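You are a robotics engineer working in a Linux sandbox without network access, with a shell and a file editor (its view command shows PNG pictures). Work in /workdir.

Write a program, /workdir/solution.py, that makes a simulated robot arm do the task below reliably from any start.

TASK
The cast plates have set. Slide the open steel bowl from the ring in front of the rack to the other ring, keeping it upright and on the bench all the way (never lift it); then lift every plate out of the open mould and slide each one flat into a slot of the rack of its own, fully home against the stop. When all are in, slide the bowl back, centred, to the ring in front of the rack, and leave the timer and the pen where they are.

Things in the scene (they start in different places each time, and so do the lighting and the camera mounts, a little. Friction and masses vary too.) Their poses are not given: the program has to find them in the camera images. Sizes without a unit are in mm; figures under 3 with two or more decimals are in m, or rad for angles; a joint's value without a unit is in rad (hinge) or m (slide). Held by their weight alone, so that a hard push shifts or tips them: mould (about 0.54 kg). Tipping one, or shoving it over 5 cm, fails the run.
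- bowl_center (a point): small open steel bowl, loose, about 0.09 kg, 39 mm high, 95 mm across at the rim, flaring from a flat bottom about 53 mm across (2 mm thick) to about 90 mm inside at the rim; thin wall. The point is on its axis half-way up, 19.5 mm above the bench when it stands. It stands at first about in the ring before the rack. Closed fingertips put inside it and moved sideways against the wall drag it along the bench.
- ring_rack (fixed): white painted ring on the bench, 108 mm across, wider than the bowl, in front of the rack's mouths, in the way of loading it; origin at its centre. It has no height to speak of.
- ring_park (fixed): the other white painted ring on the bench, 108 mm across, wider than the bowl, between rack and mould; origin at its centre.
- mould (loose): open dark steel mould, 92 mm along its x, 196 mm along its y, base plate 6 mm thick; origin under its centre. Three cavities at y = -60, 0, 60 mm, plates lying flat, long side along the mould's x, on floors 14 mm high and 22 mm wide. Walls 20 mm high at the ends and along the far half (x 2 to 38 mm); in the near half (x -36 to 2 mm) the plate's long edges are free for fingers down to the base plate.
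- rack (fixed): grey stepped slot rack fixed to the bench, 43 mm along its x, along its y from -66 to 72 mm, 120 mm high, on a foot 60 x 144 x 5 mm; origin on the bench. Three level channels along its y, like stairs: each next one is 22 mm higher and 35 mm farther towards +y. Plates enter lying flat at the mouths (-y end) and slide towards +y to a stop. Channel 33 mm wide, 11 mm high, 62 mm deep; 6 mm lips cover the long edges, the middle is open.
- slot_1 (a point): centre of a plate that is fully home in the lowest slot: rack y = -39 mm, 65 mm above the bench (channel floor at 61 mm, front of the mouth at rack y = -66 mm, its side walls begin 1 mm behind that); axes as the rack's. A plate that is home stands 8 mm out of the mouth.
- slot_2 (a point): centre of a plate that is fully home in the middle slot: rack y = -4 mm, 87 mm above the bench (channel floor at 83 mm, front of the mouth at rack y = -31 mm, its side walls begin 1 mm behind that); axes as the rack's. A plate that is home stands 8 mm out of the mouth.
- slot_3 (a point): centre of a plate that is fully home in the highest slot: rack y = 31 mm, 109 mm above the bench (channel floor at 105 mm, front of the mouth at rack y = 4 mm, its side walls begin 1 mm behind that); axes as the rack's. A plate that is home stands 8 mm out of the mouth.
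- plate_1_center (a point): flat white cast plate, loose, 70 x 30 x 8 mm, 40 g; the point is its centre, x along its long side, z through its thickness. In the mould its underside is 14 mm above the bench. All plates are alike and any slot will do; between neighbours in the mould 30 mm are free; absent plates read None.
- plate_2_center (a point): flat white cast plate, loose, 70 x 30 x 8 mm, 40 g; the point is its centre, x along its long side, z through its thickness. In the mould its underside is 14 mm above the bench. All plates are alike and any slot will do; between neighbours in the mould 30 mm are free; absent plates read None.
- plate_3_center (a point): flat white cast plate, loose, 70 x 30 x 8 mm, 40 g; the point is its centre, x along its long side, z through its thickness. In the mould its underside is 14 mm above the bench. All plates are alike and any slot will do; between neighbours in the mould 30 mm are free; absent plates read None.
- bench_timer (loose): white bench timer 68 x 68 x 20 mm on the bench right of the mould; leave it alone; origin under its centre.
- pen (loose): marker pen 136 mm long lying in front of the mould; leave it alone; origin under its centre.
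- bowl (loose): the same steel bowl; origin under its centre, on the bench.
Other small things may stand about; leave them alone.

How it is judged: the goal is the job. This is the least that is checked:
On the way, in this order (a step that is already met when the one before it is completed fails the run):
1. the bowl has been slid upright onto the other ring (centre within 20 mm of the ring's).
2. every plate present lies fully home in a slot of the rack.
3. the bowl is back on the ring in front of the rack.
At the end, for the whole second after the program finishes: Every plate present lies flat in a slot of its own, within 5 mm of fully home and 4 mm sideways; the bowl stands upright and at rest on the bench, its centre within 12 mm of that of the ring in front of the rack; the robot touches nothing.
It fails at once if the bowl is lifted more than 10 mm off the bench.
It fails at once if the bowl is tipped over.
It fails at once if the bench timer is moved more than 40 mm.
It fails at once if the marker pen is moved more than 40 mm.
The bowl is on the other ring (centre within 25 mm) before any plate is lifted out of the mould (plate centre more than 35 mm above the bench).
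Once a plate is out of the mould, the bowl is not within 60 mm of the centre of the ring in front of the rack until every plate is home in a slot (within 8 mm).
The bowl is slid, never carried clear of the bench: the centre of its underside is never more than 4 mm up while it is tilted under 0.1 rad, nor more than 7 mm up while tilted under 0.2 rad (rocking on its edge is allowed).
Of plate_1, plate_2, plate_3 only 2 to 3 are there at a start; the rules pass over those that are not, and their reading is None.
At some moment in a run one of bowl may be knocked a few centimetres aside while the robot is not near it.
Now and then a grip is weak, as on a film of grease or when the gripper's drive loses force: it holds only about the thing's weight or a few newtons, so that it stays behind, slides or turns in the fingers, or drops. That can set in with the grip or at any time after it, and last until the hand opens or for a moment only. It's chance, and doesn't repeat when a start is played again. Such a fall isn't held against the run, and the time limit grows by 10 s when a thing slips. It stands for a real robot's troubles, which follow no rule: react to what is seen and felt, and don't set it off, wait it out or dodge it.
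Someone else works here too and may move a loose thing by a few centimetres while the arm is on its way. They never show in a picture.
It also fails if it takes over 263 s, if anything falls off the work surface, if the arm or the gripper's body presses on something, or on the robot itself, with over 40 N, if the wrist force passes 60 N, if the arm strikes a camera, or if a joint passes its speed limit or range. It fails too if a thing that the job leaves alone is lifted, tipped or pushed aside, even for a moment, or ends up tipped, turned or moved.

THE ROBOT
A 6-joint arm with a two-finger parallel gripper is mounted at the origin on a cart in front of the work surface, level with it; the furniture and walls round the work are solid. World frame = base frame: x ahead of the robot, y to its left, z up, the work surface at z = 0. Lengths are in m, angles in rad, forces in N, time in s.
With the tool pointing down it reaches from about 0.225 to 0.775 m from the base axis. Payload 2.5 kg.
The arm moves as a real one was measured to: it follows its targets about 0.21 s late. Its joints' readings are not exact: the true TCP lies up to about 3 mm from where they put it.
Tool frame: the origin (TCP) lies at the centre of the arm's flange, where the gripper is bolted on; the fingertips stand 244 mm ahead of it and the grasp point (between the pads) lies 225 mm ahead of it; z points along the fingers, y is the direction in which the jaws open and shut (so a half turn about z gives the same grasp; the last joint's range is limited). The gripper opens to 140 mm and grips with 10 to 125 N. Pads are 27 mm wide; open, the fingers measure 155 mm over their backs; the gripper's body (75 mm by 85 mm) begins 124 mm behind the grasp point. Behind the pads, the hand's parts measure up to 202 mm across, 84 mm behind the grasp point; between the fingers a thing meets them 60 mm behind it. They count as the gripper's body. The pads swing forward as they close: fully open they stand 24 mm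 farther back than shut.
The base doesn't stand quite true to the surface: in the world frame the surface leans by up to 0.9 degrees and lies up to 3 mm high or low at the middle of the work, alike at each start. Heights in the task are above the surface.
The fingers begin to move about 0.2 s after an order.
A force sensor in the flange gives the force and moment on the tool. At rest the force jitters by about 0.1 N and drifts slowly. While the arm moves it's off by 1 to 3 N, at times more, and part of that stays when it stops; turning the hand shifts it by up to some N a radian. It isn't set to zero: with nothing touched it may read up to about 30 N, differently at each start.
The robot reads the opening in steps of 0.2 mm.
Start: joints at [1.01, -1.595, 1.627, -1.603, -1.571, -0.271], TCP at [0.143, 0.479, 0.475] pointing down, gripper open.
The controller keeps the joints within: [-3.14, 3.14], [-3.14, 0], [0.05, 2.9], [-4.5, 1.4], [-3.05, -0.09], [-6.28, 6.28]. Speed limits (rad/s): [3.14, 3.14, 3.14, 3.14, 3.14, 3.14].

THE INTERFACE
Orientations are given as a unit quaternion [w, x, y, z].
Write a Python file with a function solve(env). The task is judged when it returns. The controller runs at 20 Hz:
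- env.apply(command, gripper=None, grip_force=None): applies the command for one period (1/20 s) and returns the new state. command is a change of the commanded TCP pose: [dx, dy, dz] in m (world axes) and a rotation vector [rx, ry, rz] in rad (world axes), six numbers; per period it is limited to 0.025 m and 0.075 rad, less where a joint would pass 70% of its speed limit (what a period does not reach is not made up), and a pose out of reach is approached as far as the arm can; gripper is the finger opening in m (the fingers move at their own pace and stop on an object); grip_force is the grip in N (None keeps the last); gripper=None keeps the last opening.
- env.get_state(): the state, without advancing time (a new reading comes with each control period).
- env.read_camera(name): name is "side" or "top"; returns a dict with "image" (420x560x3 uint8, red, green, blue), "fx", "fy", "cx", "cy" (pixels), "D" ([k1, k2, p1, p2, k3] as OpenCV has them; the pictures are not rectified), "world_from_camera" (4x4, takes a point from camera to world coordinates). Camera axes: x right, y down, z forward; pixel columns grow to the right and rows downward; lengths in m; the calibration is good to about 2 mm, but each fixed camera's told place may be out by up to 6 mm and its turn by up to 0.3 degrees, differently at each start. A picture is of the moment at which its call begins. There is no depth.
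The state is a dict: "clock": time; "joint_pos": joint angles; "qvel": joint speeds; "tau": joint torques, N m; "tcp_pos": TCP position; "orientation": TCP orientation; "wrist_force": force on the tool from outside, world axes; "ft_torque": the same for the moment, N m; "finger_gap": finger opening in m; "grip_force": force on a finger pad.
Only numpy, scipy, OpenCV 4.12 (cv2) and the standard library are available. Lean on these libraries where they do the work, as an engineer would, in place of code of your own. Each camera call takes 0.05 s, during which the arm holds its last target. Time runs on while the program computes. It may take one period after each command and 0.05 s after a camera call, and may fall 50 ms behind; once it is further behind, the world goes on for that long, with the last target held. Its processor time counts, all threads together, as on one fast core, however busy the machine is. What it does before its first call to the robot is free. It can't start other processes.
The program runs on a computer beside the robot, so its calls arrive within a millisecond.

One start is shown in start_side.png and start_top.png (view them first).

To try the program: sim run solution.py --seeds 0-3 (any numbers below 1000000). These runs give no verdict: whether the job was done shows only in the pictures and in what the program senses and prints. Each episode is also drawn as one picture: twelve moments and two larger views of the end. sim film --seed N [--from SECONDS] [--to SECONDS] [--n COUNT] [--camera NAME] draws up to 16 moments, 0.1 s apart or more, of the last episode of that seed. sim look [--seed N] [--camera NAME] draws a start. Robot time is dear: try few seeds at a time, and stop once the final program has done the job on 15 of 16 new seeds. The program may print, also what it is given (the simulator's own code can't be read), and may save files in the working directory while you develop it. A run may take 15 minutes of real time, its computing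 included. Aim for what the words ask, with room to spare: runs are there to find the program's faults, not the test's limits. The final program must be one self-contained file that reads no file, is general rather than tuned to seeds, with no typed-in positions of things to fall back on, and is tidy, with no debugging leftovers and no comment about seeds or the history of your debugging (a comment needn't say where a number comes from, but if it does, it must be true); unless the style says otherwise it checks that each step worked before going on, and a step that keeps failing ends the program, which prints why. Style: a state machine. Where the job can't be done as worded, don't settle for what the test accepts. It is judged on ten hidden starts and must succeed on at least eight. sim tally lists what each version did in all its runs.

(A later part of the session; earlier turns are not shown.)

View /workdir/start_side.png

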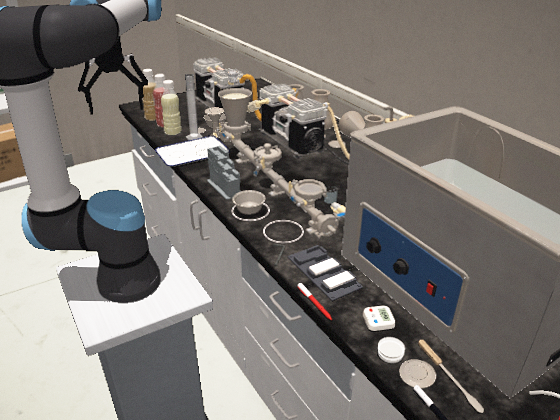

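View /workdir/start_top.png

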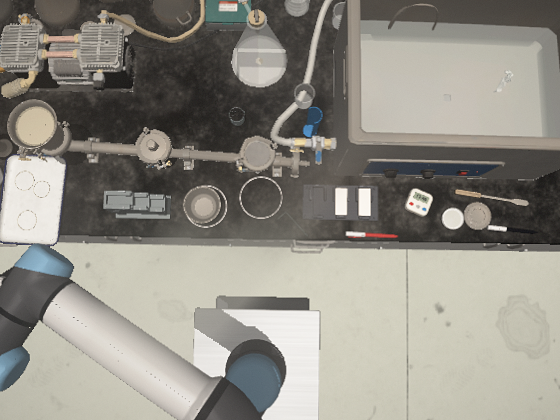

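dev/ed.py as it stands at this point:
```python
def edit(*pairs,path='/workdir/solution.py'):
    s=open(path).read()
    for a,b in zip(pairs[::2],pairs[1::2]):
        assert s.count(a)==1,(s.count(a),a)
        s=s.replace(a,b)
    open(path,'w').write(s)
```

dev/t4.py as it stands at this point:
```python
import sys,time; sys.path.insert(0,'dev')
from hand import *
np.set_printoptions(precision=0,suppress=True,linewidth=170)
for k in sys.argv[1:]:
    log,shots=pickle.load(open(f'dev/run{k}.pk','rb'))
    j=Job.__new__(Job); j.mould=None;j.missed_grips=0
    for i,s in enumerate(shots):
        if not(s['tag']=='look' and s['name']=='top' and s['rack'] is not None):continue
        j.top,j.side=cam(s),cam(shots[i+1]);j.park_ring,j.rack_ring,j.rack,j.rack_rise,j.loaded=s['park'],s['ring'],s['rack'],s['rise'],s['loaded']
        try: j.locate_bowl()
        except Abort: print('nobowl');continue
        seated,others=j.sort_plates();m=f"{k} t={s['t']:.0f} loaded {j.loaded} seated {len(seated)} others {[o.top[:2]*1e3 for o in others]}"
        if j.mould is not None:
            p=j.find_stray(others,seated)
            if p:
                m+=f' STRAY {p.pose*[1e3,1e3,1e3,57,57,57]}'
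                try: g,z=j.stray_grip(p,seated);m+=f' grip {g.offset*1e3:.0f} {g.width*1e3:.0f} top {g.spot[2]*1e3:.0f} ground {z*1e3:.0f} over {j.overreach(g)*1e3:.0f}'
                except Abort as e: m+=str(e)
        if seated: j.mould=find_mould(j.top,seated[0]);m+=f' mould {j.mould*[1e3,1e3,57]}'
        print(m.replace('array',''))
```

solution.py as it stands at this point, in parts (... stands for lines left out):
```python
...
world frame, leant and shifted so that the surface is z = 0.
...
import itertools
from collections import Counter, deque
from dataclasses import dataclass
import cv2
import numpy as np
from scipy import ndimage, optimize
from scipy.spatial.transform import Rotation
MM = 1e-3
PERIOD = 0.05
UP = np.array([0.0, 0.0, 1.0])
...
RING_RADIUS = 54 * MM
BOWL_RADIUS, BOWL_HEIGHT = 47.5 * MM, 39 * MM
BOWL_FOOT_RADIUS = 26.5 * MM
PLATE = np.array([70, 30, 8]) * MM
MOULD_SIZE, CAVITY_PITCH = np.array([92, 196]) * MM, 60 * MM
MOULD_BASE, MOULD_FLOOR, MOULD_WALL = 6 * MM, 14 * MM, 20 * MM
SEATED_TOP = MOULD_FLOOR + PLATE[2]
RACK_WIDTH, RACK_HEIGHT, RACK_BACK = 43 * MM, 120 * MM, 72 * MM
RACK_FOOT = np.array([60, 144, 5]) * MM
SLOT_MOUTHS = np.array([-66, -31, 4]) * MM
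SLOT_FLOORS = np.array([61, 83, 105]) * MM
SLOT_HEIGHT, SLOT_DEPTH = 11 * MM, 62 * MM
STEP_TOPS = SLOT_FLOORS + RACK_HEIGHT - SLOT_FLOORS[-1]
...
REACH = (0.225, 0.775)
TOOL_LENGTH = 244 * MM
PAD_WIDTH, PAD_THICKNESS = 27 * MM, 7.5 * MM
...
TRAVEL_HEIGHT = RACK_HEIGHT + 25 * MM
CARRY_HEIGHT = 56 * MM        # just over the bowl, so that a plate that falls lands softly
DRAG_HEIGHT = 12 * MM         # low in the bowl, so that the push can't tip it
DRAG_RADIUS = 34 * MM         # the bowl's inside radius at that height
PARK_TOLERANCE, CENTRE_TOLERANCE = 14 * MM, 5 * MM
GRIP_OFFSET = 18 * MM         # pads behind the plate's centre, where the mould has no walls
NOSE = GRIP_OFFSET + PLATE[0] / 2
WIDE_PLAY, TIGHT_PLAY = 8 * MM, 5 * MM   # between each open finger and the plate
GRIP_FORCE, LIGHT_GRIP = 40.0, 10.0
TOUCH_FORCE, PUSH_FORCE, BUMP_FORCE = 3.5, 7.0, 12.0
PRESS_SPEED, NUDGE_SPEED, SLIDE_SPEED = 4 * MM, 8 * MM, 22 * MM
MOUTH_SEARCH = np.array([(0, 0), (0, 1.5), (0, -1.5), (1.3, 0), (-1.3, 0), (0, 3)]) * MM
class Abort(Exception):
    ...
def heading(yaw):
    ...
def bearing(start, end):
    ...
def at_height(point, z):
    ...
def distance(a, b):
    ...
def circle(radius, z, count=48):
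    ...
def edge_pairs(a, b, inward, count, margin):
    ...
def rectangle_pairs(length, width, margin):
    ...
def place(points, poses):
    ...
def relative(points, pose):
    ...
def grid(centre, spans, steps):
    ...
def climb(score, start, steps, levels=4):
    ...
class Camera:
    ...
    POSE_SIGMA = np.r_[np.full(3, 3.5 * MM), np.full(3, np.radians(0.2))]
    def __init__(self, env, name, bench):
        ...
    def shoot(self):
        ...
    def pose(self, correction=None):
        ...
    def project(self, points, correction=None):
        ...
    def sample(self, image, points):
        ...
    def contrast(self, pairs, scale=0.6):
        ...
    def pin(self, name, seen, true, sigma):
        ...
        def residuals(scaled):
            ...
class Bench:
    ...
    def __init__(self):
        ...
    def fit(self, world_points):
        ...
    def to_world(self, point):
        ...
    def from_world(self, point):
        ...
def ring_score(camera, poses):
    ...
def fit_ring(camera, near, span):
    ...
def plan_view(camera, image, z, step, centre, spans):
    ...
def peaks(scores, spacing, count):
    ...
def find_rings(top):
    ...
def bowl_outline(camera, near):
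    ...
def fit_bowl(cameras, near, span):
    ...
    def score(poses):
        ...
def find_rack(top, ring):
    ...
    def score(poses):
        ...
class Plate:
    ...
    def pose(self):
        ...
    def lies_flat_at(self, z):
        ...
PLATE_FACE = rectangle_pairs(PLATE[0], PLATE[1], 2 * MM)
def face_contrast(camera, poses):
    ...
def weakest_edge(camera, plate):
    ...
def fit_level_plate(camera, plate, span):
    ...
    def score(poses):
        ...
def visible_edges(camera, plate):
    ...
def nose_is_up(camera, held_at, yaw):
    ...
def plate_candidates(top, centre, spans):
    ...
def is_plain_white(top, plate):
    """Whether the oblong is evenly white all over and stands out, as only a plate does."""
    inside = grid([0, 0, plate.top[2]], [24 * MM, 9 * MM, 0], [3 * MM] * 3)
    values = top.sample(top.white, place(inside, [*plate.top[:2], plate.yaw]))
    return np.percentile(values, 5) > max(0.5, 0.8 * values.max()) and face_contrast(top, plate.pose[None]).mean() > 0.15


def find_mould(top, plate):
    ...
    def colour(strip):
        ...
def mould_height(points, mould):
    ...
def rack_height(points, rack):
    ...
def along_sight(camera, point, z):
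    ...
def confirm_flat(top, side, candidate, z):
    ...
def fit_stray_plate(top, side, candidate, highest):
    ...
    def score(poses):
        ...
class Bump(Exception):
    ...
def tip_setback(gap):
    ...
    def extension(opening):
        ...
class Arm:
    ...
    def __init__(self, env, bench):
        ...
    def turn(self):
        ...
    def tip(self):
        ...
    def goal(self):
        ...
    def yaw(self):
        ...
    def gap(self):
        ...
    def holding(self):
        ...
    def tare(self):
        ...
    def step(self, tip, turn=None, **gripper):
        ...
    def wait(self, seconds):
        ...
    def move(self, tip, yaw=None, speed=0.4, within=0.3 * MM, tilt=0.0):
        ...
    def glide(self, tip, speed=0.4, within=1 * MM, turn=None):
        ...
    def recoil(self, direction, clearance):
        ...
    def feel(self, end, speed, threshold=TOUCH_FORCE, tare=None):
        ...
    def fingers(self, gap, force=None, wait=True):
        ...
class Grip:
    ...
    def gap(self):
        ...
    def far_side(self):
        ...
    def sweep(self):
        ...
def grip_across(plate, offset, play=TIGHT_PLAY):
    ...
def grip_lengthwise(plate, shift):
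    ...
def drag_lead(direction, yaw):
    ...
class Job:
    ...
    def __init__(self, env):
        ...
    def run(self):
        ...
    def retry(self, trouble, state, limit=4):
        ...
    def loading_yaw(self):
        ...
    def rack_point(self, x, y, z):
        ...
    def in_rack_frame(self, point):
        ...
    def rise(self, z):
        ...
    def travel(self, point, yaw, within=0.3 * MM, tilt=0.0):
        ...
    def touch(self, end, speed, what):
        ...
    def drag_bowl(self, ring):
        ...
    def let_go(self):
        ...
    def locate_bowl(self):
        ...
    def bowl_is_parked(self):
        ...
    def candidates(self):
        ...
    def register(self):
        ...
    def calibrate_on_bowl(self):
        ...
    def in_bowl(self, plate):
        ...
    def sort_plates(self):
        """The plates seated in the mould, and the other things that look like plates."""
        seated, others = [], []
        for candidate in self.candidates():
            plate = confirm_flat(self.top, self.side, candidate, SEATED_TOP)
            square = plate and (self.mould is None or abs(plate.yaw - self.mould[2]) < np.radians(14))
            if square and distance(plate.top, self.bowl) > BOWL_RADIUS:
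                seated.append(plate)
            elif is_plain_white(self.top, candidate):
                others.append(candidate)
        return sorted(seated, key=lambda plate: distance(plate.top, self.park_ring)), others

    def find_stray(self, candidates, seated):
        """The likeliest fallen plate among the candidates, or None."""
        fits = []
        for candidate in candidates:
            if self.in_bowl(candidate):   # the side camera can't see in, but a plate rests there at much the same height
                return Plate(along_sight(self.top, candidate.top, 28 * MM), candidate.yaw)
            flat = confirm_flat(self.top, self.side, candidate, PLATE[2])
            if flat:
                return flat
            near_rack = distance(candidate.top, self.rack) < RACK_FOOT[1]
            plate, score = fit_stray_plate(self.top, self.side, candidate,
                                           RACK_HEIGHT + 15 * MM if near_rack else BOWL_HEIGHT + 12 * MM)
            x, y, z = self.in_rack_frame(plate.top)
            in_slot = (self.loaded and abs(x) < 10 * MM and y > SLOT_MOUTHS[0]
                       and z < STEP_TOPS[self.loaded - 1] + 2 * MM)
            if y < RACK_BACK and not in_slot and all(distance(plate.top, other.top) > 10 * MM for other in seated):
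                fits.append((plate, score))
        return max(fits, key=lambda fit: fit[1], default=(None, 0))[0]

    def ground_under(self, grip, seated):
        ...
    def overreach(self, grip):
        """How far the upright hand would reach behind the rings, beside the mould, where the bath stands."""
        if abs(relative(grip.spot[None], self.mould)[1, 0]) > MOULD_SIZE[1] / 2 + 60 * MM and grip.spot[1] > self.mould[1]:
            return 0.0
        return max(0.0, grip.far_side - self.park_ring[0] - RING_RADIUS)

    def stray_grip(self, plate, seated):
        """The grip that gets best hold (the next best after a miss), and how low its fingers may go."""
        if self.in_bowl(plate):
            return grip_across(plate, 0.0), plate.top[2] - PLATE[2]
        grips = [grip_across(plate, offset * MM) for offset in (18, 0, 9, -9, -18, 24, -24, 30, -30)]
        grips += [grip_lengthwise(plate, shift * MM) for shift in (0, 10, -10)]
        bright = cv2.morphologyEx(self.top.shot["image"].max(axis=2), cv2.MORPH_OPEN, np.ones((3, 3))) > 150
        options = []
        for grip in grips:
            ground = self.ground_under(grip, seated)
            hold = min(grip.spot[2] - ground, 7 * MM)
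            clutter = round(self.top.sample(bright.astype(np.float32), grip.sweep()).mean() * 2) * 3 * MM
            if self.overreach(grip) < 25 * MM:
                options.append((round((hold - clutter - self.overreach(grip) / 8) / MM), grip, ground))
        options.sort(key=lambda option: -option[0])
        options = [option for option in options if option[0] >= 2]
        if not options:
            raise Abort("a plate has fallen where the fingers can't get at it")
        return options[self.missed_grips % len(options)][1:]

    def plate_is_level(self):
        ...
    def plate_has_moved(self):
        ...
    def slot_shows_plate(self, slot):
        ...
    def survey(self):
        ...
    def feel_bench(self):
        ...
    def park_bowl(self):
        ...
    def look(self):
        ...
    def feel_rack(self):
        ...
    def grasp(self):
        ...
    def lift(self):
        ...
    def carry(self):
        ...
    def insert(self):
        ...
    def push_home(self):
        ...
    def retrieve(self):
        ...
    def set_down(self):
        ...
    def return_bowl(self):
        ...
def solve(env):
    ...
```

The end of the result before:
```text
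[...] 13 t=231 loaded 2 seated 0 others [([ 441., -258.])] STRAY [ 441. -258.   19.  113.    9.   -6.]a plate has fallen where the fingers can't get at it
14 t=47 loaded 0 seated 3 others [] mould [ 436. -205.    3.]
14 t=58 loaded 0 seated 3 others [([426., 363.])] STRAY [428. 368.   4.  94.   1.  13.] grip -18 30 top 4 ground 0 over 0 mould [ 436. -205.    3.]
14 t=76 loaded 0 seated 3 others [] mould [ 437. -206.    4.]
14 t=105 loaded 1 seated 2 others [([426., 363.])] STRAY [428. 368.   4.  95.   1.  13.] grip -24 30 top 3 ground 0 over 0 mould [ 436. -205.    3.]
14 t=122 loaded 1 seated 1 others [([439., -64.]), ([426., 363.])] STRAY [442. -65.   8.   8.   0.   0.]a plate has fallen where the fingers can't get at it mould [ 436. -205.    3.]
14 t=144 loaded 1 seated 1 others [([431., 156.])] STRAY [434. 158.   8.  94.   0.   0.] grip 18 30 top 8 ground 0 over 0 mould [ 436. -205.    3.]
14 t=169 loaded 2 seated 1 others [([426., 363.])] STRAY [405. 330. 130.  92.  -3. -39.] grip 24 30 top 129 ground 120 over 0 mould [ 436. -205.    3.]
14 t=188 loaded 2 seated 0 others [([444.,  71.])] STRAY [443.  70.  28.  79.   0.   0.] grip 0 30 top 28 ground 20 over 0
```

```bash
cd /workdir; python3 - <<'E'
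import sys; sys.path.insert(0,'dev')
from ed import edit
edit('''    return np.percentile(values, 5) > max(0.5, 0.8 * values.max()) and face_contrast(top, plate.pose[None]).mean() > 0.15''',
'''    return np.percentile(values, 5) > 0.74 and face_contrast(top, plate.pose[None]).mean() > 0.15''',
'''        if abs(relative(grip.spot[None], self.mould)[1, 0]) > MOULD_SIZE[1] / 2 + 60 * MM and grip.spot[1] > self.mould[1]:
''','''        if grip.spot[1] > self.mould[1] + MOULD_SIZE[1] / 2:
''',
'''        grips = [grip_across(plate, offset * MM) for offset in (18, 0, 9, -9, -18, 24, -24, 30, -30)]
        grips += [grip_lengthwise(plate, shift * MM) for shift in (0, 10, -10)]
''','''        grips = [grip_across(plate, GRIP_OFFSET)]
        grips += [grip_across(plate, offset * MM) for offset in sorted(range(-36, 37, 6), key=abs)]
        grips += [grip_lengthwise(plate, shift * MM) for shift in sorted(range(-18, 19, 6), key=abs)]
''',
'''        options = [option for option in options if option[0] >= 2]
''','',
'''        return options[self.missed_grips % len(options)][1:]''','''        return options[2 * self.missed_grips % len(options)][1:]''',
'''(the next best after a miss)''','''(another one after a miss)''',
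'''            x, y, z = self.in_rack_frame(plate.top)
''','''            plate.top[2] = max(plate.top[2], mould_height(plate.top + circle(10 * MM, 0), self.mould).max() + PLATE[2])
            x, y, z = self.in_rack_frame(plate.top)
''',
"np.radians(14)","np.radians(12)")
E
python3 dev/t4.py 2 11 12 13 14 | grep -v "others \[\]"
(cat solution.py dev/wrap.py dev/inject.py; echo "MAXN=3;PLAN=[('z',.03,.031,5),('y',-.2,.031,5),('y',-.16,.031,5),('y',-.125,.031,5),('y',-.09,.031,5),('y',-.05,.031,5),('y',-.02,.031,5),('i',-.05,.031,5),('i',-.004,.031,5)]") > dev/d.py; sim run dev/d.py --seeds 10-13
```

```text
11 t=72 loaded 0 seated 1 others [([428., 123.])] STRAY [430. 124.   8.  23.   0.   0.] grip 18 30 top 8 ground 0 over 0 mould [ 432. -206.   -3.]
11 t=115 loaded 1 seated 0 others [([439.,  -6.])] STRAY [438.  -7.  28.  73.   0.   0.] grip 0 30 top 28 ground 20 over 0
11 t=132 loaded 1 seated 0 others [([429., 160.])] STRAY [432. 162.   8.  91.   0.   0.] grip 18 30 top 8 ground 0 over 0
12 t=94 loaded 0 seated 2 others [([423.,  -7.])] STRAY [422.  -8.  28.  63.   0.   0.] grip 0 30 top 28 ground 20 over 0 mould [ 423. -214.    3.]
12 t=102 loaded 0 seated 2 others [([423.,  -7.])] STRAY [422.  -8.  28.  63.   0.   0.] grip 0 30 top 28 ground 20 over 0 mould [ 423. -214.    3.]
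12 t=110 loaded 0 seated 2 others [([423.,  -7.])] STRAY [422.  -8.  28.  63.   0.   0.] grip 0 30 top 28 ground 20 over 0 mould [ 423. -214.    3.]
12 t=118 loaded 0 seated 2 others [([423.,  -7.])] STRAY [422.  -8.  28.  63.   0.   0.] grip 0 30 top 28 ground 20 over 0 mould [ 423. -214.    3.]
13 t=66 loaded 0 seated 2 others [([423., 166.])] STRAY [425. 168.   8.  46.   0.   0.] grip 18 30 top 8 ground 0 over 0 mould [ 435. -226.    6.]
13 t=108 loaded 1 seated 1 others [([450., -87.])] STRAY [452. -88.   8.  34.   0.   0.] grip 0 30 top 8 ground 0 over 0 mould [ 435. -226.    6.]
13 t=119 loaded 1 seated 1 others [([450., -87.])] STRAY [452. -88.   8.  34.   0.   0.] grip 0 30 top 8 ground 0 over 0 mould [ 435. -226.    6.]
13 t=139 loaded 1 seated 1 others [([419., 164.])] STRAY [421. 166.   8.  85.   0.   0.] grip 18 30 top 8 ground 0 over 0 mould [ 435. -226.    6.]
13 t=183 loaded 2 seated 0 others [([ 423., -273.])] STRAY [ 423. -274.   22.  -44.   -7.    6.] grip -18 30 top 24 ground 20 over 14
13 t=194 loaded 2 seated 0 others [([ 423., -273.])] STRAY [ 423. -274.   22.  -44.   -7.    6.] grip -18 30 top 24 ground 20 over 14
13 t=206 loaded 2 seated 0 others [([ 423., -273.])] STRAY [ 423. -273.   22.  -44.   -7.   -4.] grip -18 30 top 24 ground 20 over 14
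13 t=218 loaded 2 seated 0 others [([ 434., -266.])] STRAY [ 434. -266.   28.  -49.  -10.    4.] grip 6 30 top 27 ground 20 over 11
13 t=231 loaded 2 seated 0 others [([ 441., -258.])] STRAY [ 441. -258.   28.  113.    9.   -6.] grip -12 30 top 26 ground 20 over 25
14 t=122 loaded 1 seated 1 others [([439., -64.])] STRAY [442. -65.   8.   8.   0.   0.] grip 0 70 top 8 ground 0 over 0 mould [ 436. -205.    3.]
14 t=144 loaded 1 seated 1 others [([431., 156.])] STRAY [434. 158.   8.  94.   0.   0.] grip 18 30 top 8 ground 0 over 0 mould [ 436. -205.    3.]
14 t=188 loaded 2 seated 0 others [([444.,  71.])] STRAY [443.  70.  28.  79.   0.   0.] grip 0 30 top 28 ground 20 over 0
seed 10: ran (195.95 s, 2.95 s of it while the program computed)
  peaks (forces smoothed over 0.04 s; joint_speed as a share of its limit): {'wrist_N': 14.31, 'joint_speed': 0.43}; upsets: ['bowl knocked at 59.2 s']
  printed:
    [0 survey] [0 feel_bench] [12 park_bowl] [21 look] pin ('bowl', array([ 1.14, -0.71,  0.  ])) | [24 feel_rack] pin ('rack', array([-1.01,  0.52, -0.07])) | [45 look] [47 grasp] feel [ 410.05 -137.73    4.51] | [56 lift] [58 carry] 
    INJECT ('y', -0.16, 0.031, 5) [ 410.02 -137.73   20.3 ]
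    58.5 s: the plate was dropped
    [58 look] 61.9 s: the bowl is off the other ring
    [62 park_bowl] [71 look] [73 grasp] feel [ 410.55 -135.59    4.55] | [83 lift] [84 carry] [87 insert] [93 push_home] feel [  0.12 -87.38  59.97] | [98 look] [100 grasp] feel [ 417.32 -256.75    4.57] | [110 lift] [111 carry] 
    INJECT ('y', -0.05, 0.031, 5) [419.89 -41.47  56.05]
    114.7 s: the plate was dropped
    [115 look] find_stray [432.19   3.76  28.    81.2    0.     0.  ] | stray_grip (0, 30, 20, 0) | [117 retrieve] [125 set_down] feel [421.06 150.59  12.42] | [130 look] find_stray [419.56 154.65   8.    91.52   0.     0.  ] | stray_grip (18, 30, 0, 0) | [133 grasp] feel [420.17 136.66  -1.  ] | [140 lift] 143.1 s: the plate slipped as it was lifted
    [143 look] find_stray [419.31 154.65   8.    91.3    0.     0.  ] | stray_grip (18, 30, 0, 0) | [146 grasp] feel [419.85 136.66  -1.01] | [153 lift] 156.0 s: the plate slipped as it was lifted
    [156 look] find_stray [418.93 154.65   8.    91.52   0.     0.  ] | stray_grip (18, 30, 0, 0) | [159 grasp] feel [419.49 136.66  -1.02] | [166 lift] 168.8 s: the plate slipped as it was lifted
    [169 look] find_stray [418.67 154.77   8.    91.09   0.     0.  ] | stray_grip (18, 30, 0, 0) | [171 grasp] feel [419.15 136.78  -0.99] | [179 lift] 181.7 s: the plate slipped as it was lifted
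    [182 look] find_stray [418.3  154.77   8.    90.87   0.     0.  ] | stray_grip (18, 30, 0, 0) | [184 grasp] feel [418.71 136.77  -0.99] | [191 lift] 194.6 s: the plate slipped as it was lifted
    stopped the plate slipped as it was lifted (5 times)
    lean [ 0.77 -0.21  0.  ] [0.   0.   0.18] top [ 0.03 -0.05  0.11 -0.12 -0.14  0.23] side [ 0.64  0.07 -0.25 -1.12 -0.3  -0.33]
    saved 17
seed 11: ran (26.66 s, 0.66 s of it while the program computed)
  peaks (forces smoothed over 0.04 s; joint_speed as a share of its limit): {'wrist_N': 15.06, 'joint_speed': 0.34}
  printed:
    [0 survey] [0 feel_bench] [12 park_bowl] [22 look] pin ('bowl', array([7.76, 1.95, 0.  ])) | stopped the bowl can't be seen
    lean [ 0.73 -0.22  0.  ] [0.   0.   0.06] top [ 0.7   0.18  0.13  0.25 -1.    0.03] side [-0.17  0.78 -0.78 -0.65  0.56 -0.54]
    saved 15
seed 12: ran (207.85 s, 3.15 s of it while the program computed)
  peaks (forces smoothed over 0.04 s; joint_speed as a share of its limit): {'wrist_N': 12.15, 'joint_speed': 0.43}; upsets: ['bowl knocked at 12.5 s']
  printed:
    [0 survey] [0 feel_bench] [12 park_bowl] 15.0 s: the bowl was moved
    [15 look] 17.3 s: the bowl is off the other ring
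    [17 park_bowl] [28 look] pin ('bowl', array([ 1.47, -2.39,  0.  ])) | [31 feel_rack] pin ('rack', array([-2.17,  0.45,  0.08])) | [52 look] [54 grasp] feel [ 399.78 -165.87    4.47] | [63 lift] [64 carry] 
    INJECT ('y', -0.16, 0.031, 5) [ 399.76 -165.89   20.27]
    65.2 s: the plate was dropped
    [65 look] [69 grasp] feel [ 399.72 -164.89    4.46] | [78 lift] [79 carry] [83 insert] [88 push_home] feel [  0.14 -87.4   60.08] | [93 look] [96 grasp] feel [ 405.86 -224.89    4.46] | [105 lift] [106 carry] 
    INJECT ('y', -0.125, 0.031, 5) [ 407.58 -124.5    56.04]
    110.2 s: the plate was dropped
    [110 look] find_stray [429.87 -86.07   8.    76.72   0.     0.  ] | stray_grip (0, 30, 0, 0) | [113 retrieve] [121 set_down] [127 look] find_stray [411.05 188.03   8.    90.87   0.     0.  ] | stray_grip (18, 30, 0, 0) | [130 grasp] feel [411.41 170.02  -0.9 ] | [137 lift] 139.7 s: the plate slipped as it was lifted
    [140 look] find_stray [410.93 188.16   8.    91.52   0.     0.  ] | stray_grip (18, 30, 0, 0) | [142 grasp] feel [411.49 170.16  -0.93] | [149 lift] 152.3 s: the plate slipped as it was lifted
    [152 look] find_stray [410.93 188.16   8.    91.52   0.     0.  ] | stray_grip (18, 30, 0, 0) | [155 grasp] feel [411.48 170.16  -0.92] | [162 lift] 164.9 s: the plate slipped as it was lifted
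    [165 look] find_stray [410.93 188.29   8.    91.73   0.     0.  ] | stray_grip (18, 30, 0, 0) | [167 grasp] feel [411.56 170.27  -0.91] | [174 lift] 177.6 s: the plate slipped as it was lifted
    [178 look] find_stray [410.93 188.16   8.    92.59   0.     0.  ] | stray_grip (18, 30, 0, 0) | [180 grasp] feel [411.84 170.15  -0.89] | [187 lift] [188 carry] 189.6 s: the plate is not held firmly and level
    [190 set_down] [194 look] find_stray [411.69 189.17   8.    89.37   0.     0.  ] | stray_grip (18, 30, 0, 0) | [196 grasp] feel [411.61 171.15  -0.9 ] | [203 lift] 206.5 s: the plate slipped as it was lifted
    stopped the plate slipped as it was lifted (5 times)
    lean [ 0.74 -0.21  0.  ] [0.   0.   0.13] top [ 0.   -0.21  0.14 -0.38 -0.18  0.5 ] side [ 0.68  0.6  -0.16 -0.22 -0.46 -1.29]
    saved 18
seed 13: ran (142.05 s, 2.25 s of it while the program computed)
  peaks (forces smoothed over 0.04 s; joint_speed as a share of its limit): {'wrist_N': 13.61, 'joint_speed': 0.42}; upsets: ['bowl knocked at 62.7 s']
  printed:
    [0 survey] [0 feel_bench] [12 park_bowl] [23 look] pin ('bowl', array([-3.39,  0.24,  0.  ])) | [26 feel_rack] pin ('rack', array([-1.13, -0.97, -0.  ])) | [46 look] [48 grasp] feel [ 418.71 -164.75    4.49] | [58 lift] [59 carry] 
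    INJECT ('y', -0.125, 0.031, 5) [ 418.64 -130.88   56.  ]
    62.3 s: the plate was dropped
    [62 look] 64.7 s: the bowl is off the other ring
    [65 park_bowl] [73 look] find_stray [456.64 -84.13   8.    -1.3    0.     0.  ] | stray_grip (18, 30, 0, 0) | [76 grasp] feel [438.76 -83.8   -1.01] | [84 lift] [85 carry] [88 insert] [93 push_home] feel [  0.14 -87.39  60.02] | [98 look] [100 grasp] feel [ 413.94 -224.43    4.44] | [110 lift] [111 carry] [115 insert] 
    INJECT ('i', -0.004, 0.031, 5) [417.82 241.29  81.45]
    119.7 s: the plate was dropped
    [120 look] 121.9 s: a plate lies loose in a slot
    [122 push_home] 129.1 s: the plate was not felt at home
    [129 look] 131.2 s: a plate lies loose in a slot
    [131 push_home] 138.4 s: the plate was not felt at home
    [138 look] 140.4 s: a plate lies loose in a slot
    stopped a plate lies loose in a slot (3 times)
    lean [ 0.75 -0.15  0.  ] [0.   0.   0.64] top [-0.33  0.01 -0.26 -0.05  0.44  0.31] side [ 0.45  0.59  0.13 -0.33 -0.46 -0.17]
    saved 16
seed 10 drawn, picture: /workdir/pics/film_28_10.png
seed 11 drawn, picture: /workdir/pics/film_28_11.png
seed 12 drawn, picture: /workdir/pics/film_28_12.png
seed 13 drawn, picture: /workdir/pics/film_28_13.png
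4 run
```

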